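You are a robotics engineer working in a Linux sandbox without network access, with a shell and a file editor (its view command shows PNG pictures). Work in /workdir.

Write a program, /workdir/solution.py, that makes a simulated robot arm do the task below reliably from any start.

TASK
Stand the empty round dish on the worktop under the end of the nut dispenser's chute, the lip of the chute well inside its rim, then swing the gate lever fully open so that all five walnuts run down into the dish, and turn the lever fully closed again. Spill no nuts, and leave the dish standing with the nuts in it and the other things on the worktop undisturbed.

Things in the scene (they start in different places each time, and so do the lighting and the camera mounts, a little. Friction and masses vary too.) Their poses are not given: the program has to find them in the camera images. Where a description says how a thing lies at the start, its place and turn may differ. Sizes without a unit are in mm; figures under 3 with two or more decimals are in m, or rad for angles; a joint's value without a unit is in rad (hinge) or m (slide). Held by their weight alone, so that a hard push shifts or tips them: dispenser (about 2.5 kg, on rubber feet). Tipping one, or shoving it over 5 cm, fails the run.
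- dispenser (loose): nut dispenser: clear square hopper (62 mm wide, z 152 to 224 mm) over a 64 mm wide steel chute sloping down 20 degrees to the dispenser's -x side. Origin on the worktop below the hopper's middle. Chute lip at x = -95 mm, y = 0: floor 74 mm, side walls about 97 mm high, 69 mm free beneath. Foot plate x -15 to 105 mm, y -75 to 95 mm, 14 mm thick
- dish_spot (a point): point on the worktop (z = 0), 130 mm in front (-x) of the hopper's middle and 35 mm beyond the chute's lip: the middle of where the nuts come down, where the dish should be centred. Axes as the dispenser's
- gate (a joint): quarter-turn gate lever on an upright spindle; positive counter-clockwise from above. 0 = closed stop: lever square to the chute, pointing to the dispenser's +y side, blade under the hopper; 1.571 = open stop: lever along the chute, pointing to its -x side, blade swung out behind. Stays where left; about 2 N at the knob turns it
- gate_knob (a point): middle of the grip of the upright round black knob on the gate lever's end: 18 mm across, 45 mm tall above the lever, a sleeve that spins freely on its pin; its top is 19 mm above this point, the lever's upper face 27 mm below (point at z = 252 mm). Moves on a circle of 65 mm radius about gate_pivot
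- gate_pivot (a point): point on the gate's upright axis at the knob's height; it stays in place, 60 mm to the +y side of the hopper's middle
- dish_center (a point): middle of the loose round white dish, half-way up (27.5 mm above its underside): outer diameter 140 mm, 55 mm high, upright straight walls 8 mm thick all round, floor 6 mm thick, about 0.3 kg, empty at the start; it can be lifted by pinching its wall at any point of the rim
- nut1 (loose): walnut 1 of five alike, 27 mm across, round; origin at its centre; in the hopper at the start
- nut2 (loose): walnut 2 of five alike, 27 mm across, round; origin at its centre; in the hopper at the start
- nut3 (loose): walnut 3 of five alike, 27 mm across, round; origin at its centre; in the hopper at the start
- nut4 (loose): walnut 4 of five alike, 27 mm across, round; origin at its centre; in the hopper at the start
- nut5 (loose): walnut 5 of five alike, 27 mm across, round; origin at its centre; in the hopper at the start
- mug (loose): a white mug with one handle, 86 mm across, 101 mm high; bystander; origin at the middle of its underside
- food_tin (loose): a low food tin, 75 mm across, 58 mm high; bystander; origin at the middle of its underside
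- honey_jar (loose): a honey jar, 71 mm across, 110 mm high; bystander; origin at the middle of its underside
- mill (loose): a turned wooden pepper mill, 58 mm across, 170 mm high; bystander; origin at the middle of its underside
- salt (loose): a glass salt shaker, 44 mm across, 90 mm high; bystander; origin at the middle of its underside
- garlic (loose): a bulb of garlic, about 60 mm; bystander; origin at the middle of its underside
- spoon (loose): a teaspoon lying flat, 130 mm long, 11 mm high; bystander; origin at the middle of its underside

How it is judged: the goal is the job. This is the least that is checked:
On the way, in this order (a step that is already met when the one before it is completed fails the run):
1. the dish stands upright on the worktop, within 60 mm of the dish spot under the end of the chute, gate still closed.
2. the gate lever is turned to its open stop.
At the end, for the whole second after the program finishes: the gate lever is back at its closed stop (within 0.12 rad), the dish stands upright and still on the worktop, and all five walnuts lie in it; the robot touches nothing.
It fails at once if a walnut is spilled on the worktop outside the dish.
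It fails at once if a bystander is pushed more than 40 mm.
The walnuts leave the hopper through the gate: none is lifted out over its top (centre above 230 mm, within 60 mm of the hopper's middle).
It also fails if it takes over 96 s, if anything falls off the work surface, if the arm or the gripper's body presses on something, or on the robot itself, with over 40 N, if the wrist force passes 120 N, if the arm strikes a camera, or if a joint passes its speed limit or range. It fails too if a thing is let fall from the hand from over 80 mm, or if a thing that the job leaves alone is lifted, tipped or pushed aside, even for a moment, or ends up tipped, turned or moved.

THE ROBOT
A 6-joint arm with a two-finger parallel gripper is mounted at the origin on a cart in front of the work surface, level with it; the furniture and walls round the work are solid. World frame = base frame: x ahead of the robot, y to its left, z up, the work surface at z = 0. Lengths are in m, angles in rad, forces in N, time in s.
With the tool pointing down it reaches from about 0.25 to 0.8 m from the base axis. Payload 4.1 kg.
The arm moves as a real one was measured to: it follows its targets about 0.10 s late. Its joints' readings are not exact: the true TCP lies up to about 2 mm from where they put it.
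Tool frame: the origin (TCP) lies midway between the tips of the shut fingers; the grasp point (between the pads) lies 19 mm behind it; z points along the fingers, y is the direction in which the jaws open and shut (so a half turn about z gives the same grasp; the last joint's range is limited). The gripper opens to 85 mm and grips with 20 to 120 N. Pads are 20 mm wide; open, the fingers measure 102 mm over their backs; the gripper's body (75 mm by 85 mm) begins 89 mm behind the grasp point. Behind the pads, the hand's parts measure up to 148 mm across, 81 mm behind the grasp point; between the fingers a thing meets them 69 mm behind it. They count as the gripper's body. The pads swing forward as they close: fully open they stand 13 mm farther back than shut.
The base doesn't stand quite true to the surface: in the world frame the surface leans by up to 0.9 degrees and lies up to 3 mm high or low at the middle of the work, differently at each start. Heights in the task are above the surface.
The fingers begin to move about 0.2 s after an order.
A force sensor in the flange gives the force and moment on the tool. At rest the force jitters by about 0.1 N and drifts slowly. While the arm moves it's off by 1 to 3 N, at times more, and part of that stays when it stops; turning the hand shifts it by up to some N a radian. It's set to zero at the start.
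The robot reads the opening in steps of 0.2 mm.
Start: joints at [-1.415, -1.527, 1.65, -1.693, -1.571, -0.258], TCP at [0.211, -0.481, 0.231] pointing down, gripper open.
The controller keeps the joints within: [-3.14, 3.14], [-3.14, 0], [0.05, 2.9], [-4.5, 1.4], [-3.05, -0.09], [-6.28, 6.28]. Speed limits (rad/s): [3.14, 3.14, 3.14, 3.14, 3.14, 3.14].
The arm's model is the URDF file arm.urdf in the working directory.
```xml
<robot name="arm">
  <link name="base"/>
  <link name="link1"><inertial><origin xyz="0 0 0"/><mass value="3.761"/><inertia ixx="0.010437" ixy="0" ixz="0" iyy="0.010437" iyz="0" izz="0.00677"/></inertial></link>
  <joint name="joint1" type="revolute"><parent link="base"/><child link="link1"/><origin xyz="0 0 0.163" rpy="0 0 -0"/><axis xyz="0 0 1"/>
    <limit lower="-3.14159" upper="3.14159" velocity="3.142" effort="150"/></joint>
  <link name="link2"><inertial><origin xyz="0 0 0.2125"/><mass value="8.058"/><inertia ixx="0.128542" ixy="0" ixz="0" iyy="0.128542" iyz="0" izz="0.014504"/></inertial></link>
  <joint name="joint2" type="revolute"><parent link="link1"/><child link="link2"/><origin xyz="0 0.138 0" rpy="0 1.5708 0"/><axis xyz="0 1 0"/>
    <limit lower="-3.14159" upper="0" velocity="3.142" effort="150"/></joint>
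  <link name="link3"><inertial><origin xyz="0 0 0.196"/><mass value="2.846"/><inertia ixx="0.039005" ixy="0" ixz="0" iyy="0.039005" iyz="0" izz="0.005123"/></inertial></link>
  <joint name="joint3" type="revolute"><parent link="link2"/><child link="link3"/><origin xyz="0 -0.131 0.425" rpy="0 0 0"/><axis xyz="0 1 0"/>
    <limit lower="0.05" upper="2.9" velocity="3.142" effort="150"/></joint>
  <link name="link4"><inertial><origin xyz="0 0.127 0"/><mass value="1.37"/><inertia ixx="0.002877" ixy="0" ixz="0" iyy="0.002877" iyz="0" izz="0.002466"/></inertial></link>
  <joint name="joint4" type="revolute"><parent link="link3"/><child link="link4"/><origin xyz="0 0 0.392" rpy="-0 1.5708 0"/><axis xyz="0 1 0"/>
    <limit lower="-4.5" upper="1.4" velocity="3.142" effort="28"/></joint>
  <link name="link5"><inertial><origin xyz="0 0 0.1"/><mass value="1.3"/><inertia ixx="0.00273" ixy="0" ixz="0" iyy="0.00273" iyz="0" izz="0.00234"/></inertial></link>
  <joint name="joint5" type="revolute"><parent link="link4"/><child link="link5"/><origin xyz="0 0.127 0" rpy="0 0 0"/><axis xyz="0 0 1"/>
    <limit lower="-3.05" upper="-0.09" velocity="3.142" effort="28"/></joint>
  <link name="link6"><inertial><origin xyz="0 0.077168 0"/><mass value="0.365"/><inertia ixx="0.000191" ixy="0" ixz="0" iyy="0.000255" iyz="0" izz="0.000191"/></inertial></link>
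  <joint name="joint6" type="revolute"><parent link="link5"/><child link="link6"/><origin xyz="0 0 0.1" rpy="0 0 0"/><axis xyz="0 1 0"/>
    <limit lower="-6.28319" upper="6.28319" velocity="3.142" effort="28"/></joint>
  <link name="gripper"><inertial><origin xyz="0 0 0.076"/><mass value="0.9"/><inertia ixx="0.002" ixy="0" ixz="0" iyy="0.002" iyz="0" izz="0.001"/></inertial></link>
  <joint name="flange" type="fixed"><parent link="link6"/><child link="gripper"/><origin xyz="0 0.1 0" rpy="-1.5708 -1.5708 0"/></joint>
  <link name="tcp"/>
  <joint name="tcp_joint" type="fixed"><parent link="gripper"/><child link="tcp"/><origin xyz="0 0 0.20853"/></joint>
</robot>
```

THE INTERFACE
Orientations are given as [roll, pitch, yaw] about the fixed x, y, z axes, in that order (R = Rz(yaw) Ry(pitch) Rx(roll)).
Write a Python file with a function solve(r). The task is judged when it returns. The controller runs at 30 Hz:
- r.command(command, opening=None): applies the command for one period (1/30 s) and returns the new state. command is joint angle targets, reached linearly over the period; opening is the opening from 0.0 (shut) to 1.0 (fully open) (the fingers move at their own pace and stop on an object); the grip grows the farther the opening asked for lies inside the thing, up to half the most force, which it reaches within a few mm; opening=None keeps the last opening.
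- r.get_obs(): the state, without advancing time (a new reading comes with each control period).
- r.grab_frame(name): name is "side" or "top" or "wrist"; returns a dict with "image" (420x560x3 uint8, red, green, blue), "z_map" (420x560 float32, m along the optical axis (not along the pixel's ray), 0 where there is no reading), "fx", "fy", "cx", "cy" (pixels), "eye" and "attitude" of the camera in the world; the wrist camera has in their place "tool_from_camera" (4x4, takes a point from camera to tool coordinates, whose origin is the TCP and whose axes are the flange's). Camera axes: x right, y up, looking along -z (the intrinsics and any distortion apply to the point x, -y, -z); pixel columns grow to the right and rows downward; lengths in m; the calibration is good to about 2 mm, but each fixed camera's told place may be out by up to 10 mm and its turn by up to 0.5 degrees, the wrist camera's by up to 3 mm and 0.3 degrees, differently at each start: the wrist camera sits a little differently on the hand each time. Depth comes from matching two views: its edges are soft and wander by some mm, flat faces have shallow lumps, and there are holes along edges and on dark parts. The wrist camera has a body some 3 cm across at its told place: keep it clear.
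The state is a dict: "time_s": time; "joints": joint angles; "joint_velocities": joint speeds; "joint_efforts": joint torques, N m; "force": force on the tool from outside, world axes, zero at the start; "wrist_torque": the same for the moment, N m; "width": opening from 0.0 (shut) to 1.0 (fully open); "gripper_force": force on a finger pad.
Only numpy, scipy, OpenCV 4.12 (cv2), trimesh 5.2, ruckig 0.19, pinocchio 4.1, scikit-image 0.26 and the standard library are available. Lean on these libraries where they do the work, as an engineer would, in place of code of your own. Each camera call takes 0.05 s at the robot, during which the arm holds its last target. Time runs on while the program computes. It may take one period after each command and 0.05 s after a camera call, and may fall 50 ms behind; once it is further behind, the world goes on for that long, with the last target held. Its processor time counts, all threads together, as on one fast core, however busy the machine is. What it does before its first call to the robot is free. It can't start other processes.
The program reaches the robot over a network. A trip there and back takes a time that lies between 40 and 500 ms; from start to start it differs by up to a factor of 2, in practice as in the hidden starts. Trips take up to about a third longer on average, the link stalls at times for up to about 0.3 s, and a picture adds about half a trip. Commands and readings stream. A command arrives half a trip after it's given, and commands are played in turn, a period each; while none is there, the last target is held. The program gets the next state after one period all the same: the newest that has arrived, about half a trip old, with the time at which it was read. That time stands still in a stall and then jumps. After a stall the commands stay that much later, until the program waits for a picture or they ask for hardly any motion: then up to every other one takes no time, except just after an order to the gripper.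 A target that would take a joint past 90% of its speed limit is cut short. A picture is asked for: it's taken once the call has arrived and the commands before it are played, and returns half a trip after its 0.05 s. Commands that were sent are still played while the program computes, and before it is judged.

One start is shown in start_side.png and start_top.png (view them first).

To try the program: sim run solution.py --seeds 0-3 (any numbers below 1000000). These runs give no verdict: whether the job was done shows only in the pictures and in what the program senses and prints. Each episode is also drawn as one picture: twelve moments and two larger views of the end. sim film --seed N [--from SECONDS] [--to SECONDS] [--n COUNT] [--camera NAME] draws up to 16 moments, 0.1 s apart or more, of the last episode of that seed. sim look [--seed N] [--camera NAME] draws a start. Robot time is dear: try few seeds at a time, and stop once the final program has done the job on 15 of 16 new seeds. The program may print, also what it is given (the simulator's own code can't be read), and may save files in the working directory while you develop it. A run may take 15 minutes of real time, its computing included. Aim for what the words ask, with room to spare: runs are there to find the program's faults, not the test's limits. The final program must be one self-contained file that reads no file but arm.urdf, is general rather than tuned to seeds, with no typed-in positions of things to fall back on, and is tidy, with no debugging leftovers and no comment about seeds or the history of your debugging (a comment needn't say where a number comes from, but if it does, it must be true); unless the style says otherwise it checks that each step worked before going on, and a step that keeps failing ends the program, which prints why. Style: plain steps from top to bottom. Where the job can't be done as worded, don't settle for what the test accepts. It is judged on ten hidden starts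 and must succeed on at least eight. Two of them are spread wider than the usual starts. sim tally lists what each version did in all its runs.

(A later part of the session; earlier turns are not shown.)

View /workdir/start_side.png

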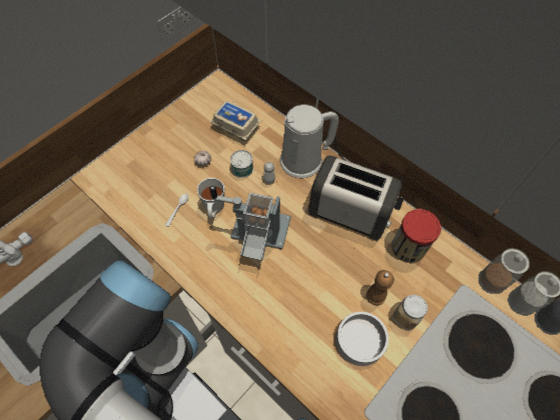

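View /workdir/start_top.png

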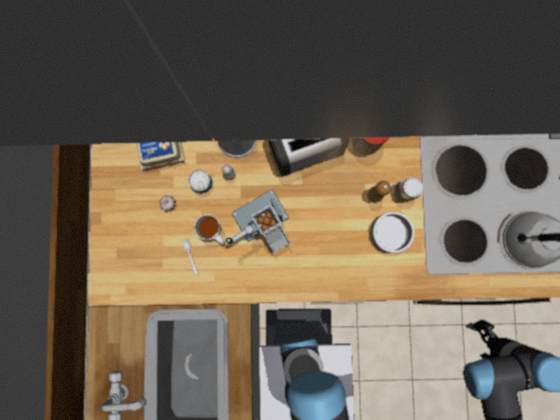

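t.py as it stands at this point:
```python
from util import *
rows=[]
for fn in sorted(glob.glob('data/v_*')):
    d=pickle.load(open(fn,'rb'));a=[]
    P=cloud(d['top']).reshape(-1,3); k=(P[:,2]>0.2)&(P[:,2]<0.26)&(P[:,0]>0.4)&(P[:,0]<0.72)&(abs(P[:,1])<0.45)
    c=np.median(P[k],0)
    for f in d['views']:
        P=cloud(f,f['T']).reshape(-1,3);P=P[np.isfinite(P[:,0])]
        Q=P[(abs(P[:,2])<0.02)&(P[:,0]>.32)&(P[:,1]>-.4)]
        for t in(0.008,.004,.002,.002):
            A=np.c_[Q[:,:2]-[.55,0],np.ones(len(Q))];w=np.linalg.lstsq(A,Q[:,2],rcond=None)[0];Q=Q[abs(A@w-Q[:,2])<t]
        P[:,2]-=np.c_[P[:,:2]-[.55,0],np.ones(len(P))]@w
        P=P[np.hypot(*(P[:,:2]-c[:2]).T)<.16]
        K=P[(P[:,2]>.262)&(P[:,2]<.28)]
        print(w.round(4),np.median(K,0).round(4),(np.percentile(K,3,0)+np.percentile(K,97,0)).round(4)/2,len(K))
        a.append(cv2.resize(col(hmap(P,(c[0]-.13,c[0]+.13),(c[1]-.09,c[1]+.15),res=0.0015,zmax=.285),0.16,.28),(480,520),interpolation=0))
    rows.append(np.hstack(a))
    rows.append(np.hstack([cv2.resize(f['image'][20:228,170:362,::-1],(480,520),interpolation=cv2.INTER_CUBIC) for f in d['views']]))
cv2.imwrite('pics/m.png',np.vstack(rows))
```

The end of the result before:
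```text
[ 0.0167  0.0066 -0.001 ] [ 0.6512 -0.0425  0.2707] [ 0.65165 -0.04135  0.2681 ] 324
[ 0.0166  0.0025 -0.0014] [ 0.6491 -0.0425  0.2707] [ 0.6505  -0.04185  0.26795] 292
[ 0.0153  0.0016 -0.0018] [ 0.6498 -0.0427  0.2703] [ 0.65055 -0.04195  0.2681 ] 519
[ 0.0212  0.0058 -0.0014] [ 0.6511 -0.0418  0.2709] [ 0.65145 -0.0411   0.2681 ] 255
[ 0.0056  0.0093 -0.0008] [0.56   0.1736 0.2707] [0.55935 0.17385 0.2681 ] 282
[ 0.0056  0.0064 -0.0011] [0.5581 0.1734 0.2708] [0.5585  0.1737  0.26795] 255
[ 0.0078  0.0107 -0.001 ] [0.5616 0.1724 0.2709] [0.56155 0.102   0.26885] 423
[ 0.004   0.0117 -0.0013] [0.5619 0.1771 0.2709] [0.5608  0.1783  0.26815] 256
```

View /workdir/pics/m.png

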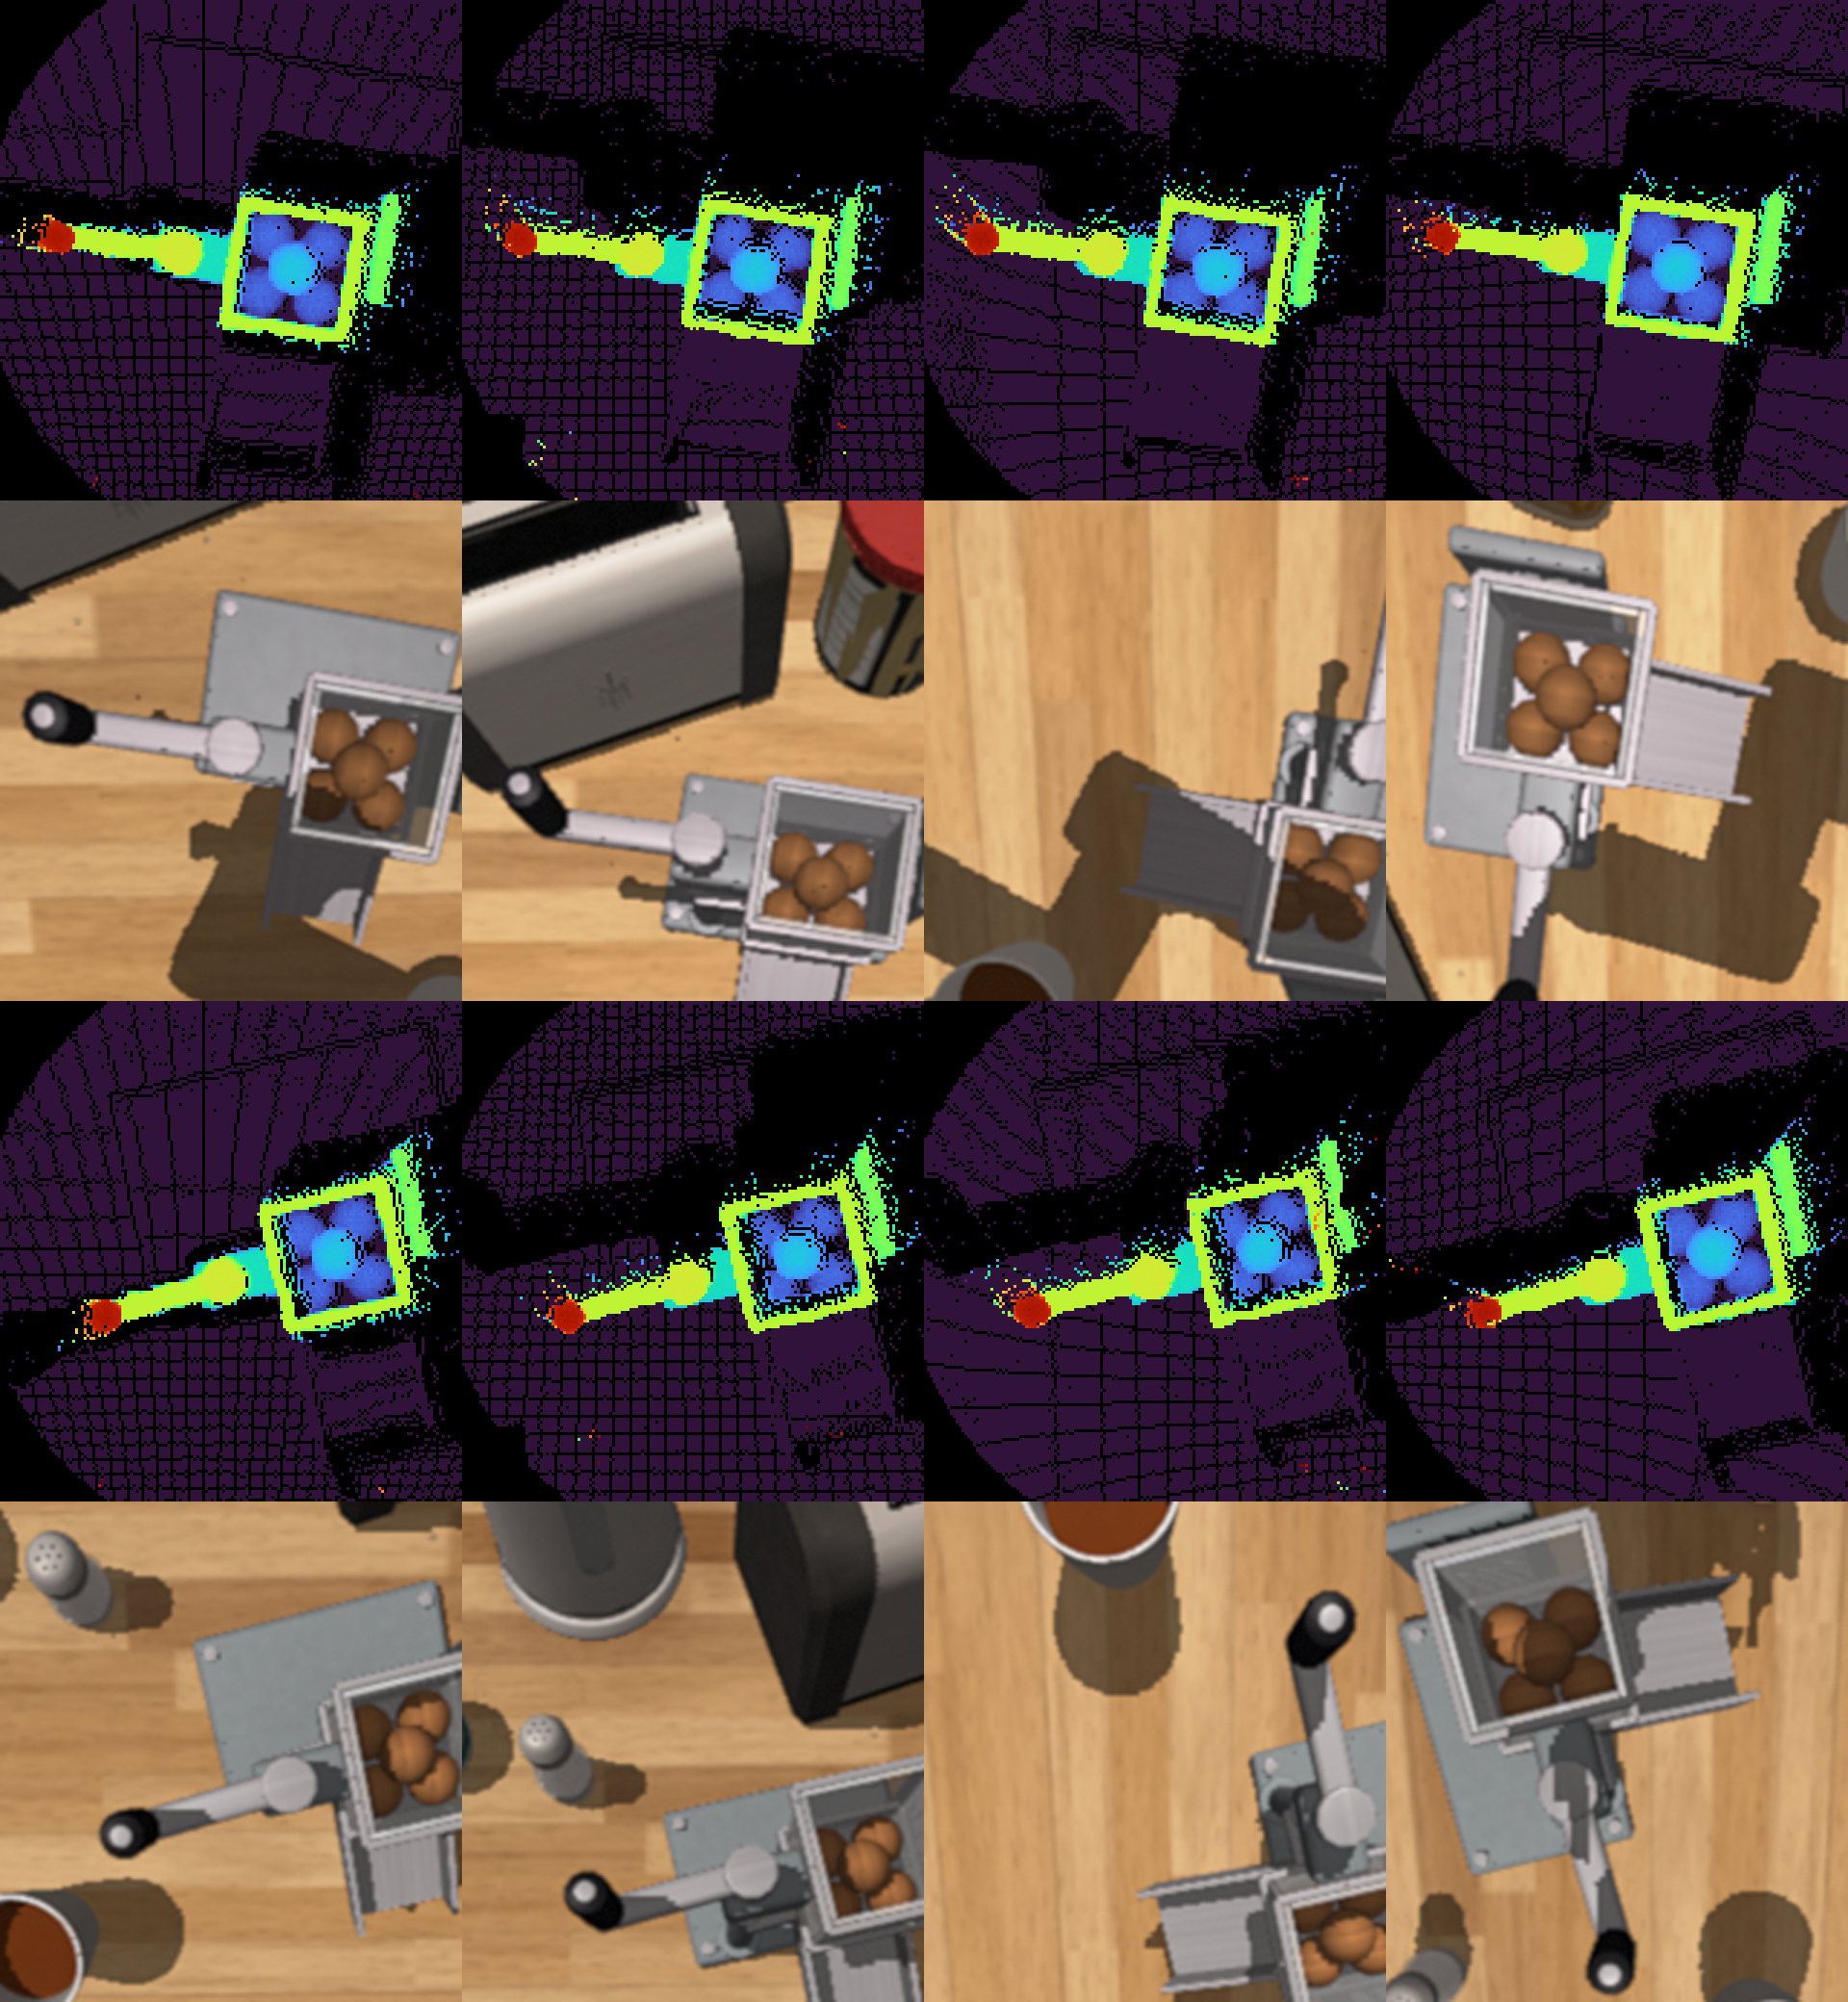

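```bash
cd /workdir; cat > solution.py <<'E'
"""Stand the dish under the nut dispenser's chute, open the gate, and close it again.

A pose is [x, y, z, yaw, lean_x, lean_y]: the place of the TCP, the heading of the tool's x axis
(the camera's side) and the way the hand leans from upright. Units are m, rad, N and s.
"""
from collections import namedtuple

import cv2
import numpy as np
import pinocchio as pin
from scipy import ndimage
from scipy.optimize import least_squares
from scipy.spatial import cKDTree
from scipy.spatial.transform import Rotation

# The dish and the nuts.
DISH_RADIUS = 0.070
DISH_WALL = 0.008
DISH_HEIGHT = 0.055
DISH_FLOOR = 0.006
RIM_RADIUS = DISH_RADIUS - DISH_WALL / 2
NUT_RADIUS = 0.0135
NUT_COUNT = 5

# The dispenser, in its own axes.
DISH_SPOT = np.array([-0.130, 0.0])
PIVOT = np.array([0.0, 0.060])
LIP_X = -0.095
CHUTE_HALF_WIDTH = 0.032
HOPPER_HALF_WIDTH = 0.0335  # to the middle of its wall
HOPPER_TOP = 0.224
HUB_RADIUS = 0.012
LEVER_LENGTH = 0.065
KNOB_RADIUS = 0.009
KNOB_TOP = 0.271
GATE_CLOSED, GATE_OPEN = 0.0, np.pi / 2

# The robot.
PERIOD = 1 / 30
FULL_OPENING = 0.085
CAMERA_OFFSET = 0.074       # from the tool's axis
WRIST_HEIGHT = 0.31         # above the TCP
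WRIST_ROOM = 0.08           # kept between the wrist's middle and the wall cabinet
NEAREST_REACH = 0.27
JOINT_MIN = np.array([-3.14, -3.14, 0.05, -4.5, -3.05, -6.28])
JOINT_MAX = np.array([3.14, 0.0, 2.9, 1.4, -0.09, 6.28])
JOINT_SPEED = 1.8
BUMP_FORCE = 25.0

# How the job is done.
TRAVEL_HEIGHT = 0.32        # of the TCP: above everything on the worktop
PINCH_HEIGHT = 0.024        # of the TCP above the dish's underside
SLIDE_HEIGHT = 0.007        # of the dish under the chute: half the room there
FORK_HEIGHT = 0.240         # of the TCP at the knob
FORK_OPENING = 0.038
DISH_TOLERANCE = 0.012
GATE_TOLERANCE = 0.05
TRIES = 3

# The height map: cell size and the coordinates of its cells, which cover the arm's reach.
CELL = 0.004
MAP_X = np.arange(0.20, 0.85, CELL)
MAP_Y = np.arange(-0.65, 0.65, CELL)


class StepFailed(Exception):
    """A step did not work, and the job cannot go on."""


def heading(angle):
    return np.stack([np.cos(angle), np.sin(angle)], axis=-1)


def turned(xy, angle):
    c, s = np.cos(angle), np.sin(angle)
    return np.asarray(xy) @ np.array([[c, s], [-s, c]])


def length(vectors):
    return np.linalg.norm(vectors, axis=-1)


def transformed(matrix, points):
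    return points @ matrix[:3, :3].T + matrix[:3, 3]


class Dispenser(namedtuple("Dispenser", "x y yaw gate")):
    """Where the dispenser stands and the angle of its gate."""

    def to_world(self, xy):
        return turned(xy, self.yaw) + [self.x, self.y]

    def to_local(self, xy):
        return turned(np.asarray(xy) - [self.x, self.y], -self.yaw)

    def knob(self, gate):
        return self.to_world(PIVOT + LEVER_LENGTH * heading(gate + np.pi / 2))


# ---------------------------------------------------------------- moving

class Arm:
    """Smooth tool paths, streamed as joint targets while the wrist force is watched."""

    def __init__(self, robot):
        self.robot = robot
        self.model = pin.buildModelFromUrdf("arm.urdf")
        self.data = self.model.createData()
        self.tcp = self.model.getFrameId("tcp")
        self.state = robot.get_obs()
        self.joints = np.array(self.state["joints"])
        self.opening = 1.0
        tool = self.tool()
        self.pose = np.r_[tool[:3, 3], np.arctan2(tool[1, 0], tool[0, 0]), 0.0, 0.0]

    def tool(self):
        """The tool's frame at the last joint target."""
        pin.framesForwardKinematics(self.model, self.data, self.joints)
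        return self.data.oMf[self.tcp].homogeneous.copy()

    def joints_for(self, pose, joints):
        attitude = (pin.exp3(np.array([-pose[5], pose[4], 0.0]))
                    @ pin.rpy.rpyToMatrix(np.pi, 0.0, pose[3]))
        goal = pin.SE3(attitude, np.array(pose[:3]))
        for _ in range(20):
            pin.framesForwardKinematics(self.model, self.data, joints)
            error = pin.log6(self.data.oMf[self.tcp].actInv(goal)).vector
            if length(error) < 1e-6 and np.all((JOINT_MIN < joints) & (joints < JOINT_MAX)):
                return joints
            jacobian = pin.computeFrameJacobian(self.model, self.data, joints, self.tcp)
            joints = joints + np.linalg.solve(jacobian, error)
        raise StepFailed(f"the arm cannot reach {np.round(pose[:3], 3)}")

    def send(self):
        self.state = self.robot.command(self.joints, self.opening)

    def step_to(self, pose):
        """Give one period's target; a bump sends the arm back to where it was felt."""
        self.joints, self.pose = self.joints_for(pose, self.joints), pose
        self.send()
        if length(self.state["force"]) > BUMP_FORCE:
            for self.joints in np.linspace(self.joints, self.state["joints"], 15):
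                self.send()
            raise StepFailed(f"the hand bumped into something near {np.round(pose[:3], 3)}")

    def follow(self, path, seconds):
        """Run along path(s), s from 0 to 1, starting and stopping gently."""
        joints, steepest = self.joints, 0.0
        for s in np.linspace(0, 1, 21)[1:]:
            previous, joints = joints, self.joints_for(path(s), joints)
            steepest = max(steepest, 20 * np.abs(joints - previous).max())
        seconds = max(seconds, 1.875 * steepest / JOINT_SPEED)
        for t in np.linspace(0, 1, int(seconds / PERIOD) + 2)[1:]:
            self.step_to(path(t ** 3 * (10 - 15 * t + 6 * t ** 2)))

    def move(self, goal, speed=0.3):
        start = self.pose
        self.follow(lambda s: start + s * (goal - start), 0.4 + length(goal[:3] - start[:3]) / speed)

    def wait(self, seconds):
        for _ in range(round(seconds / PERIOD)):
            self.send()

    def set_gap(self, gap):
        """Order the fingers to this gap with the commands that follow."""
        self.opening = gap / FULL_OPENING

    def gap(self):
        return self.state["width"] * FULL_OPENING

    def wait_for(self, condition, seconds=3.0):
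        for _ in range(round(seconds / PERIOD)):
            self.send()
            if condition():
                return True
        return False

    def look(self):
        """Points and their colours from the wrist camera, without the hand itself."""
        self.wait(0.3)
        frame = self.robot.grab_frame("wrist")
        self.state = self.robot.get_obs()
        points, colours = camera_points(frame, max_step=0.012)
        points = transformed(frame["tool_from_camera"], points)
        hand = (points[:, 2] < 0.005) & (np.abs(points[:, 0]) < 0.045) & (np.abs(points[:, 1]) < 0.085)
        hand &= (points[:, 2] < -0.04) | (np.abs(points[:, 0]) < 0.02)
        return transformed(self.tool(), points[~hand]), colours[~hand]


# ---------------------------------------------------------------- seeing

def camera_points(frame, max_step):
    """Points in camera axes, and their colours, leaving out those smeared over a depth edge."""
    depth = frame["z_map"]
    kernel = np.ones((3, 3), np.uint8)
    step = cv2.dilate(depth, kernel) - cv2.erode(np.where(depth > 0, depth, np.float32(9)), kernel)
    rows, cols = np.nonzero((depth > 0) & (step < max_step))
    z = depth[rows, cols]
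    points = np.c_[(cols - frame["cx"]) / frame["fx"] * z, (frame["cy"] - rows) / frame["fy"] * z, -z]
    return points, frame["image"][rows, cols]


def top_camera_points(robot):
    frame = robot.grab_frame("top")
    points, _ = camera_points(frame, max_step=0.25)
    return Rotation.from_euler("xyz", frame["attitude"]).apply(points) + frame["eye"]


class Worktop:
    """The worktop's plane as one picture shows it; converts to and from heights above it."""

    def __init__(self, points):
        x, y, z = points[::7].T
        near = (np.abs(z) < 0.03) & (x > MAP_X[0]) & (np.hypot(x, y) < MAP_X[-1])
        if near.sum() < 500:
            raise StepFailed("the worktop is not in view")
        design, z = np.c_[x, y, np.ones_like(x)][near], z[near]
        level = np.abs(z - np.median(z)) < 0.012
        for band in (0.008, 0.005, 0.003, 0.003, 0.002):
            plane = np.linalg.lstsq(design[level], z[level], rcond=None)[0]
            level = np.abs(design @ plane - z) < band
        self.lean = -plane[:2]
        self.frame = pin.SE3(pin.exp3(np.array([plane[1], -plane[0], 0.0])),
                             np.array([0.0, 0.0, plane[2]])).homogeneous

    def levelled(self, points):
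        return transformed(np.linalg.inv(self.frame), points)

    def pose(self, xy, height, yaw, lean=(0.0, 0.0)):
        return np.r_[transformed(self.frame, np.r_[xy, height]), yaw, self.lean + lean]


def find_cabinet(points):
    """The x of the wall cabinet's front, which the wrist must stay short of."""
    x, y, z = points.T
    front = x[(z > 0.6) & (x > 0.45) & (np.abs(y) < 0.5)]
    return np.percentile(front, 10) if len(front) > 200 else np.inf


def map_cells(xy):
    i = np.round((xy[..., 0] - MAP_X[0]) / CELL).astype(int)
    j = np.round((xy[..., 1] - MAP_Y[0]) / CELL).astype(int)
    return i.clip(0, len(MAP_X) - 1), j.clip(0, len(MAP_Y) - 1)


def map_grid():
    return np.stack(np.meshgrid(MAP_X, MAP_Y, indexing="ij"), axis=-1)


def height_map(points):
    """The greatest height in each cell of the map; NaN where nothing was seen."""
    x, y, z = points.T
    inside = (MAP_X[0] < x) & (x < MAP_X[-1]) & (MAP_Y[0] < y) & (y < MAP_Y[-1]) & (z < 0.30)
    heights = np.full((len(MAP_X), len(MAP_Y)), np.nan, np.float32)
    np.fmax.at(heights, map_cells(points[inside]), z[inside].astype(np.float32))
    return heights


def filled(heights):
    """The map with its small holes filled from their edges, and bare worktop in the large ones."""
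    distance, nearest = ndimage.distance_transform_edt(np.isnan(heights), return_indices=True)
    return cv2.medianBlur(np.where(distance < 2, heights[tuple(nearest)], np.float32(0)), 3)


def share_under(mask, template):
    """For each cell, how much of the template, centred there, lies on the mask."""
    return cv2.filter2D(mask.astype(np.float32), -1, (template / template.sum()).astype(np.float32))


def template_grid(radius):
    steps = np.arange(-round(radius / CELL), round(radius / CELL) + 1) * CELL
    return np.stack(np.meshgrid(steps, steps, indexing="ij"), axis=-1)


def best_cell(score):
    i, j = np.unravel_index(np.argmax(score), score.shape)
    return score[i, j], np.array([MAP_X[i], MAP_Y[j]])


def spot_dish(heights):
    """The dish's rough centre: a low ring with nothing inside it or just outside it."""
    radius = length(template_grid(0.09))
    raised = heights > 0.02
    score = (share_under(raised & (heights < 0.075), np.abs(radius - RIM_RADIUS) < 0.005)
             - share_under(raised, radius < 0.05)
             - share_under(raised, np.abs(radius - 0.085) < 0.005))
    match, centre = best_cell(score)
    if match < 0.3:
        raise StepFailed("the dish is not to be seen from above")
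    return centre


def spot_dispenser(heights):
    """The dispenser's rough pose: a high square with a lever at its side and a lower chute in front."""
    high, middling = heights > 0.15, (heights > 0.06) & (heights < 0.14)
    grid, found = template_grid(0.14), []
    for yaw in np.radians(np.arange(-120, 121, 6)):
        x, y = np.moveaxis(turned(grid, -yaw), -1, 0)
        hopper = np.maximum(np.abs(x), np.abs(y)) < HOPPER_HALF_WIDTH
        lever = (np.abs(x) < 0.007) & (y > HOPPER_HALF_WIDTH) & (y < PIVOT[1] + LEVER_LENGTH)
        beside_lever = (np.abs(np.abs(x) - 0.035) < 0.012) & (y > 0.055) & (y < 0.13)
        chute = (x > LIP_X) & (x < -0.045) & (np.abs(y) < CHUTE_HALF_WIDTH)
        score = (share_under(high, hopper) + share_under(high, lever) + share_under(middling, chute)
                 - share_under(high, beside_lever)) / 3
        match, centre = best_cell(score)
        found.append((match, Dispenser(*centre, yaw, GATE_CLOSED)))
    match, dispenser = max(found)
    if match < 0.55:
        raise StepFailed("the dispenser is not to be seen from above")
    return dispenser


def fit_dish(points, centre):
    """The centre of the dish's rim, from points whose z is the height above its underside."""
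    rim = points[np.abs(points[:, 2] - DISH_HEIGHT) < 0.006, :2]
    for band in (0.03, 0.008):
        rim = rim[np.abs(length(rim - centre) - RIM_RADIUS) < band]
        if len(rim) < 100:
            return None
        centre = least_squares(lambda c: length(rim - c) - RIM_RADIUS, centre,
                               loss="soft_l1", f_scale=0.003).x
    bearings = np.arctan2(*(rim - centre).T)
    sectors_seen = np.count_nonzero(np.histogram(bearings, 12, (-np.pi, np.pi))[0] > 5)
    return centre if sectors_seen >= 5 else None


def fit_dispenser(points, guess):
    """The dispenser's pose from the hopper's rim and the lever's hub, and the gate from the knob."""
    points = points[length(points[:, :2] - guess.to_world(PIVOT / 2)) < 0.14]
    tops = points[np.abs(points[:, 2] - HOPPER_TOP - 0.002) < 0.006, :2]
    knob = points[np.abs(points[:, 2] - KNOB_TOP) < 0.005, :2]
    if len(tops) < 300 or len(knob) < 20:
        raise StepFailed("the hopper and the knob are not in the wrist camera's view")
    knob = np.median(knob, axis=0)

    def off_rim(dispenser, xy):
        return np.abs(dispenser.to_local(xy)).max(axis=1) - HOPPER_HALF_WIDTH

    def off_lever(dispenser, xy):
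        return turned(dispenser.to_local(xy) - PIVOT, -dispenser.gate)[:, 0]

    def misfit(values):
        dispenser = Dispenser(*values)
        return np.r_[off_rim(dispenser, rim), off_lever(dispenser, lever),
                     10 * (dispenser.knob(dispenser.gate) - knob)]

    arm_x, arm_y = guess.to_local(knob) - PIVOT
    fit = guess._replace(gate=np.arctan2(-arm_x, arm_y))
    for band in (0.02, 0.008, 0.005):
        on_lever = (np.abs(off_lever(fit, tops)) < HUB_RADIUS + band) & (off_rim(fit, tops) > 0.011)
        on_lever &= fit.to_local(tops)[:, 1] > 0
        rim, lever = tops[(np.abs(off_rim(fit, tops)) < band) & ~on_lever], tops[on_lever]
        fit = Dispenser(*least_squares(misfit, fit, loss="soft_l1", f_scale=0.006).x)
    if len(rim) < 200 or length(fit.knob(fit.gate) - knob) > 0.005:
        raise StepFailed("what the wrist camera sees does not fit the dispenser")
    return fit


def count_nuts(points, colours, centre):
    """How many brown balls lie on the floor of the dish."""
    red, _, blue = colours.T.astype(float)
    inside = length(points[:, :2] - centre) < DISH_RADIUS - DISH_WALL
    skin = points[inside & (red > 1.35 * blue) & (np.abs(points[:, 2] - 0.03) < 0.012)]
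    places = template_grid(0.052).reshape(-1, 2)
    places = centre + np.concatenate([places, places + CELL / 2])
    places = np.c_[places, np.full(len(places), DISH_FLOOR + NUT_RADIUS)]
    count = 0
    while len(skin) and len(places):
        tree = cKDTree(skin)
        support = (tree.query_ball_point(places, NUT_RADIUS + 0.003, return_length=True)
                   - tree.query_ball_point(places, NUT_RADIUS - 0.003, return_length=True))
        if support.max() < 25:
            break
        nut = places[np.argmax(support)]
        skin = skin[length(skin - nut) > NUT_RADIUS + 0.004]
        places = places[length(places - nut) > 1.5 * NUT_RADIUS]
        count += 1
    return count


# ---------------------------------------------------------------- planning the dish's way

class Obstacles:
    """The room left round the dish and the hand that pinches it.

    `side` is the heading from the pinch to the dish's centre, `height` that of the dish's underside.
    """

    def __init__(self, heights, cabinet_x):
        self.heights, self.cabinet_x, self.distances = heights, cabinet_x, {}

    def room(self, xy, height):
        """The distance from xy to the nearest thing that reaches this height."""
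        if height not in self.distances:
            free = (self.heights < height).astype(np.uint8)
            self.distances[height] = CELL * cv2.distanceTransform(free, cv2.DIST_L2, cv2.DIST_MASK_PRECISE)
        return self.distances[height][map_cells(xy)]

    def room_for_dish(self, centre, height):
        return self.room(centre, max(height - 0.015, 0.005)) - DISH_RADIUS

    def room_for_hand(self, centre, side, height):
        inward = heading(side)
        tcp = centre - RIM_RADIUS * inward
        camera = tcp + CAMERA_OFFSET * heading(side - np.pi / 2)
        return np.min([self.room(tcp - 0.015 * inward, height + 0.015) - 0.025,
                       self.room(tcp - 0.035 * inward, height + 0.07) - 0.04,
                       self.room(tcp + 0.035 * inward, height + 0.10) - 0.04,
                       self.room(camera, height + 0.17) - 0.03,
                       length(tcp) - NEAREST_REACH,
                       self.cabinet_x - WRIST_ROOM + 0.03 - tcp[..., 0]], axis=0)


def crowding(room):
    """A cost that is nil with room to spare and rises steeply as the room runs out."""
    return (np.maximum(0.04 - room, 0) / 0.01) ** 3


def choose_entry(obstacles, dispenser):
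    """The place in front of the chute from which the dish is slid under it, and the side to hold it by."""
    spot = dispenser.to_world(DISH_SPOT)
    x, y = np.moveaxis(dispenser.to_local(map_grid()), -1, 0)
    own = (x > LIP_X - 0.025) & (x < 0.11) & (np.abs(y) < CHUTE_HALF_WIDTH + 0.02)
    others = Obstacles(np.where(own, 0, obstacles.heights), obstacles.cabinet_x)

    turns = np.radians(np.arange(-60, 61, 10))
    entries = np.concatenate([spot - way * heading(dispenser.yaw + turns) for way in (0.065, 0.08, 0.095)])
    slides = np.linspace(entries, spot, 8)
    room = np.minimum(others.room_for_dish(slides, 0.0).min(axis=0), obstacles.room_for_dish(entries, 0.0))
    entry = entries[np.argmin(crowding(room) + 100 * length(entries - spot))]

    sides = dispenser.yaw + turns
    room = obstacles.room_for_hand(np.linspace(entry, spot, 8)[:, None], sides, 0.0).min(axis=0)
    return entry, sides[np.argmin(crowding(room) + np.abs(turns))]


def choose_side(obstacles, centre, wanted):
    """The side to pinch the dish by: the one nearest to the wanted one that leaves the hand room."""
    sides = np.radians(np.arange(-120, 121, 10))
    room = obstacles.room_for_hand(centre, sides, 0.0)
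    best = np.argmin(crowding(room) + np.abs(sides - wanted))
    if room[best] < 0:
        raise StepFailed("there is no room for the hand at the dish's rim")
    return sides[best]


def curve(start, bend, end, s):
    return (1 - s) ** 2 * start + 2 * s * (1 - s) * bend + s ** 2 * end


def choose_route(obstacles, start, start_side, end, end_side):
    """The height and the bend of the curve on which the dish is carried: low, short and roomy."""
    bends = (start + end) / 2 + 6 * template_grid(0.048).reshape(-1, 2)
    s = np.linspace(0, 1, 40)[:, None]
    centres = curve(start, bends, end, s[..., None])
    sides = start_side + s * (end_side - start_side)
    way = length(np.diff(centres, axis=0)).sum(axis=0)
    routes = []
    for height in (0.04, 0.09, 0.14, 0.20):
        room = np.minimum(obstacles.room_for_dish(centres, height),
                          obstacles.room_for_hand(centres, sides, height))
        cost = way * (10 + crowding(room).mean(axis=0)) + 20 * height
        best = np.argmin(cost)
        routes.append((cost[best], room[:, best].min(), height, bends[best]))
    _, room, height, bend = min(routes, key=lambda route: route[0])
    if room < 0:
        raise StepFailed("there is no clear way from the dish to the chute")
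    return height, bend


# ---------------------------------------------------------------- the steps

View = namedtuple("View", "worktop points colours")


def cabinet_lean(xy, cabinet_x):
    """The lean towards the robot that keeps the wrist short of the cabinet with the TCP over xy."""
    return np.array([-np.arcsin(max(xy[0] + WRIST_ROOM - cabinet_x, 0.0) / WRIST_HEIGHT), 0.0])


def look_down_on(arm, worktop, xy, yaw, cabinet_x):
    """Rise to travel height, put the wrist camera over xy and take a picture."""
    if arm.pose[2] < TRAVEL_HEIGHT - 0.02:
        arm.move(np.r_[arm.pose[:2], TRAVEL_HEIGHT, arm.pose[3:]])
    tcp = xy - CAMERA_OFFSET * heading(yaw)
    arm.move(worktop.pose(tcp, TRAVEL_HEIGHT, yaw, cabinet_lean(tcp, cabinet_x)))
    points, colours = arm.look()
    worktop = Worktop(points)
    return View(worktop, worktop.levelled(points), colours)


def look_at_dispenser(arm, worktop, dispenser, cabinet_x):
    """A view of the dish spot, the hopper and the lever, and the dispenser as found in it."""
    over = dispenser.to_world(DISH_SPOT + [0.0, 0.045])
    view = look_down_on(arm, worktop, over, dispenser.yaw - np.pi / 2, cabinet_x)
    return view, fit_dispenser(view.points, dispenser)


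def measure_dish(view, guess):
    centre = fit_dish(view.points, guess)
    if centre is None:
        raise StepFailed("the dish is not standing where it should be")
    return centre


def pinch_pose(worktop, centre, side, height, slip=(0.0, 0.0)):
    """The hand's pose for a dish at this centre and height; slip is the dish's shift in the fingers."""
    tcp = centre - turned(np.add([RIM_RADIUS, 0.0], slip), side)
    return worktop.pose(tcp, height + PINCH_HEIGHT, side - np.pi / 2)


def let_go(arm):
    arm.set_gap(0.036)
    if not arm.wait_for(lambda: arm.gap() > 0.028):
        raise StepFailed("the fingers do not open")


def pinch_dish(arm, worktop, centre, side):
    """Come down astride the dish's wall and close on it; says whether the wall is held."""
    arm.set_gap(0.040)
    arm.move(pinch_pose(worktop, centre, side, TRAVEL_HEIGHT - PINCH_HEIGHT))
    arm.move(pinch_pose(worktop, centre, side, DISH_HEIGHT))
    arm.move(pinch_pose(worktop, centre, side, 0.0), speed=0.08)
    arm.set_gap(0.0)
    arm.wait_for(lambda: arm.gap() < 2 * DISH_WALL)
    arm.wait(0.5)
    return DISH_WALL / 2 < arm.gap() < 2 * DISH_WALL


def lift_dish(arm, worktop, centre, side, height):
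    """Lift the pinched dish, see that it came along, and return its shift in the fingers."""
    arm.move(pinch_pose(worktop, centre, side, height), speed=0.1)
    points, _ = arm.look()
    held = fit_dish(worktop.levelled(points) - [0.0, 0.0, height], centre)
    if held is None:
        arm.move(pinch_pose(worktop, centre, side, 0.0), speed=0.03)
        return None
    return turned(held - centre, -side)


def stand_dish(arm, worktop, spot, side, slip):
    """Slide the dish, held just clear of the worktop, to the spot, stand it there and let go."""
    arm.move(pinch_pose(worktop, spot, side, SLIDE_HEIGHT, slip), speed=0.05)
    arm.move(pinch_pose(worktop, spot, side, 0.001, slip), speed=0.01)
    let_go(arm)
    arm.move(pinch_pose(worktop, spot, side, DISH_HEIGHT, slip), speed=0.12)


def swing_gate(arm, worktop, dispenser, stop, cabinet_x):
    """Lower the parted fingers over the knob and push it round to the stop with one pad.

    The knob is left free to roll across the pad, so an error in the arc does not drag the dispenser.
    """
    way = 1.0 if stop == GATE_OPEN else -1.0
    lean = min((cabinet_lean(dispenser.knob(gate), cabinet_x) for gate in np.linspace(GATE_CLOSED, GATE_OPEN, 7)),
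               key=lambda lean: lean[0])
    half_overlap = (KNOB_TOP - FORK_HEIGHT) / 2

    def forward(gate):
        return -way * heading(dispenser.yaw + gate)

    def astride(gate, ahead=0.0, height=FORK_HEIGHT):
        xy = dispenser.knob(gate) - half_overlap * lean + ahead * forward(gate)
        return worktop.pose(xy, height, dispenser.yaw + gate - np.pi / 2, lean)

    def pushing(gate, extra=0.0):
        slack = FORK_OPENING / 2 - KNOB_RADIUS - half_overlap * abs(lean @ forward(gate))
        return astride(gate, slack + extra)

    start = dispenser.gate
    arm.set_gap(FORK_OPENING)
    arm.move(astride(start, height=TRAVEL_HEIGHT - 0.015))
    arm.move(astride(start), speed=0.07)
    arm.move(pushing(start, -0.004), speed=0.02)
    arm.follow(lambda s: pushing(start + s * (stop - start), -0.004), 1.0 + 2.5 * abs(stop - start))

    arm.wait_for(lambda: np.abs(arm.state["joints"] - arm.joints).max() < 0.003)
    resting = arm.state["force"]
    for extra in np.arange(-0.004, 0.005, 0.003 * PERIOD):
        arm.step_to(pushing(stop, extra))
        if (arm.state["force"] - resting)[:2] @ forward(stop) < -4.0:
            break
    arm.move(astride(stop), speed=0.03)
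    arm.move(astride(stop, height=TRAVEL_HEIGHT - 0.015), speed=0.12)


def turn_gate(arm, view, dispenser, stop, cabinet_x):
    """Swing the gate until the camera shows it at the stop; returns that view and the dispenser."""
    for _ in range(TRIES):
        swing_gate(arm, view.worktop, dispenser, stop, cabinet_x)
        view, dispenser = look_at_dispenser(arm, view.worktop, dispenser, cabinet_x)
        if abs(dispenser.gate - stop) < GATE_TOLERANCE:
            return view, dispenser
    raise StepFailed(f"the gate stays at {dispenser.gate:.2f} rad, short of its stop at {stop:.2f}")


def fill_dish(robot):
    arm = Arm(robot)

    # 1. Find the things roughly, from above.
    survey = top_camera_points(robot)
    cabinet_x = find_cabinet(survey)
    worktop = Worktop(survey)
    survey = worktop.levelled(survey)
    heights = filled(height_map(survey))
    rough_dish, rough_dispenser = spot_dish(heights), spot_dispenser(heights)

    # 2. Measure the dispenser and the dish closely, and map what stands round them.
    view, dispenser = look_at_dispenser(arm, worktop, rough_dispenser, cabinet_x)
    spot = dispenser.to_world(DISH_SPOT)
    dish_view = look_down_on(arm, view.worktop, rough_dish, -np.pi / 2, cabinet_x)
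    dish = measure_dish(dish_view, rough_dish)
    survey[:, :2] += (dish - rough_dish + np.subtract(dispenser[:2], rough_dispenser[:2])) / 2
    heights = filled(height_map(survey))
    heights[heights < 0.02] = 0.0
    heights = np.maximum(heights, filled(height_map(np.r_[view.points, dish_view.points])))
    heights[(length(map_grid() - dish) < DISH_RADIUS + 0.012) & (heights < DISH_HEIGHT + 0.015)] = 0.0
    obstacles = Obstacles(heights, cabinet_x)
    entry, end_side = choose_entry(obstacles, dispenser)

    # 3. Pick the dish up by its wall.
    for _ in range(TRIES):
        side = choose_side(obstacles, dish, end_side)
        height, bend = choose_route(obstacles, dish, side, entry, end_side)
        if pinch_dish(arm, dish_view.worktop, dish, side):
            slip = lift_dish(arm, dish_view.worktop, dish, side, 0.04)
            if slip is not None:
                break
        let_go(arm)
        dish_view = look_down_on(arm, dish_view.worktop, dish, -np.pi / 2, cabinet_x)
        dish = measure_dish(dish_view, dish)
    else:
        raise StepFailed("the dish could not be picked up")

    # 4. Carry it to the front of the chute, slide it under and stand it on the spot.
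    def carrying(s):
        return pinch_pose(view.worktop, curve(dish, bend, entry, s), side + s * (end_side - side), height, s * slip)

    arm.move(carrying(0.0), speed=0.12)
    arm.follow(carrying, 1.0 + (length(bend - dish) + length(entry - bend)) / 0.18)
    arm.move(pinch_pose(view.worktop, entry, end_side, SLIDE_HEIGHT, slip), speed=0.06)
    if arm.gap() < DISH_WALL / 2:
        raise StepFailed("the dish slipped out of the fingers")
    stand_dish(arm, view.worktop, spot, end_side, slip)

    # 5. See that it stands there, and set it right if it does not.
    for tries_left in reversed(range(TRIES)):
        view, dispenser = look_at_dispenser(arm, view.worktop, dispenser, cabinet_x)
        spot = dispenser.to_world(DISH_SPOT)
        dish = measure_dish(view, spot)
        if length(dish - spot) < DISH_TOLERANCE:
            break
        if not tries_left or not pinch_dish(arm, view.worktop, dish, end_side):
            raise StepFailed(f"the dish stands {1000 * length(dish - spot):.0f} mm off the spot")
        arm.move(pinch_pose(view.worktop, dish, end_side, SLIDE_HEIGHT), speed=0.02)
        stand_dish(arm, view.worktop, spot, end_side, (0.0, 0.0))
    print(f"The dish stands {1000 * length(dish - spot):.1f} mm from the spot.")

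    # 6. Open the gate and see that the nuts have come down.
    view, dispenser = turn_gate(arm, view, dispenser, GATE_OPEN, cabinet_x)
    nuts = count_nuts(view.points, view.colours, measure_dish(view, dish))
    print(f"The gate is open at {dispenser.gate:.3f} rad, with {nuts} nuts in the dish.")

    # 7. Close the gate.
    view, dispenser = turn_gate(arm, view, dispenser, GATE_CLOSED, cabinet_x)
    nuts = count_nuts(view.points, view.colours, measure_dish(view, dish))
    print(f"The gate is closed at {dispenser.gate:.3f} rad, with {nuts} nuts in the dish.")


def solve(r):
    try:
        fill_dish(r)
    except StepFailed as failure:
        print(f"Stopped: {failure}.")
E
cat > dbg_tail.py <<'E'

# ---- debug wrapper
import pickle,time,sys,traceback
class Spy:
    def __init__(s,r): s.r=r;s.log=[];s.frames=[];s.q=None;s.ev=[]
    def get_obs(s): return s.r.get_obs()
    def command(s,q,opening=None):
        o=s.r.command(q,opening);s.q=np.array(q);s.log.append((s.q,opening,o));return o
    def grab_frame(s,n):
        f=s.r.grab_frame(n);s.frames.append((n,f,s.q,len(s.log)));return f
_solve=solve
def solve(r):
    spy=Spy(r);g=globals()
    def wrap(n):
        f=g[n]
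        def w(*a,**k):
            i=len(spy.log);x=f(*a,**k);spy.ev.append((n,i,len(spy.log),tuple(x) if isinstance(x,tuple) else x))
            if n in('fit_dispenser','spot_dispenser'): print('  ',n,np.round(x,4))
            elif n in('choose_entry','choose_side','choose_route','lift_dish'): print('  ',n,np.round(np.hstack([x] if not isinstance(x,tuple) else x),4) if x is not None else None)
            return x
        g[n]=w
    for n in 'find_cabinet spot_dish spot_dispenser fit_dispenser fit_dish choose_entry choose_side choose_route pinch_dish lift_dish stand_dish swing_gate'.split(): wrap(n)
    try:_solve(spy)
    except Exception: print(traceback.format_exc())
    fn='data/r_%d.pkl'%time.time_ns();print(fn)
    pickle.dump(dict(log=spy.log,frames=spy.frames,ev=spy.ev),open(fn,'wb'))
E
cat > t.py <<'E'
from solution import *
import pickle,glob,time,util
class R:
    def __init__(s,d):s.d=d
    def grab_frame(s,n):return s.d[n]
ims=[]
for fn in sorted(glob.glob('data/cap*')+glob.glob('data/v_*')):
    d=pickle.load(open(fn,'rb'));t=time.time()
    S=top_camera_points(R(d));cx=find_cabinet(S);w=Worktop(S);S=w.levelled(S);H=filled(height_map(S))
    di,dp=spot_dish(H),spot_dispenser(H);print(cx,di,np.round(dp,3),time.time()-t)
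    ims.append(util.col(H[::-1,::-1]))
    for f in d.get('views',[]):
        p,c=camera_points(f,.012);p=transformed(f['T']@f['tool_from_camera'],p);t=time.time()
        w=Worktop(p);p=w.levelled(p)
        try:print('  ',np.round(fit_dispenser(p,dp),4),fit_dish(p,di),time.time()-t)
        except StepFailed as e:print(e)
    H[H<.02]=0;H[length(map_grid()-di)<.085]=0
    t=time.time();ob=Obstacles(H,cx);e,es=choose_entry(ob,dp);s=choose_side(ob,di,es);print(e,es,s,choose_route(ob,di,s,e,es),time.time()-t)
cv2.imwrite('pics/m.png',cv2.resize(np.vstack([np.hstack(ims[:2]),np.hstack(ims[2:])]),None,fx=2.5,fy=2.5,interpolation=0))
E
python t.py
```

View /workdir/pics/m.png

```text
0.7233329949931039 [ 0.532 -0.318] [0.6   0.058 0.    0.   ] 2.968134880065918
[0.39121538 0.07189185] 0.0 0.0 (0.04, array([ 0.38960769, -0.05105407])) 0.034194231033325195
0.7212530480384632 [ 0.548 -0.286] [0.644 0.162 0.838 0.   ] 2.6030027866363525
[0.49397216 0.01613825] 0.8377580409572782 0.8726646259971648 (0.04, array([ 0.49698608, -0.01493087])) 0.05952334403991699
0.7047589705227038 [0.624 0.206] [ 0.644 -0.174 -0.105  0.   ] 2.8023369312286377
   [ 0.6374 -0.1606 -0.1733  0.041 ] [0.62115075 0.21318306] 0.06000947952270508
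   [ 0.6362 -0.1624 -0.1583  0.0165] [0.61998674 0.21175808] 0.05001521110534668
   [ 0.6361 -0.1629 -0.1686  0.0331] None 0.047232627868652344
   [ 0.6388 -0.1602 -0.1712  0.0347] [0.62307886 0.21416454] 0.06650924682617188
[ 0.45913948 -0.10286412] -0.10471975511965978 -0.17453292519943295 (0.04, array([0.58956974, 0.19556794])) 0.03763890266418457
0.72102707173374 [ 0.464 -0.314] [0.604 0.058 0.209 0.   ] 2.518589973449707
   [0.5916 0.0581 0.2193 0.0609] [ 0.46019955 -0.31419574] 0.05532050132751465
   [0.5908 0.0569 0.2233 0.056 ] [ 0.45916713 -0.31475113] 0.049634695053100586
   [0.5942 0.0564 0.2293 0.0309] None 0.04966306686401367
   [0.5921 0.0626 0.2193 0.0522] None 0.0937490463256836
[0.398589   0.01433854] 0.20943951023931956 0.17453292519943295 (0.04, array([ 0.4552945 , -0.26983073])) 0.07048845291137695
```

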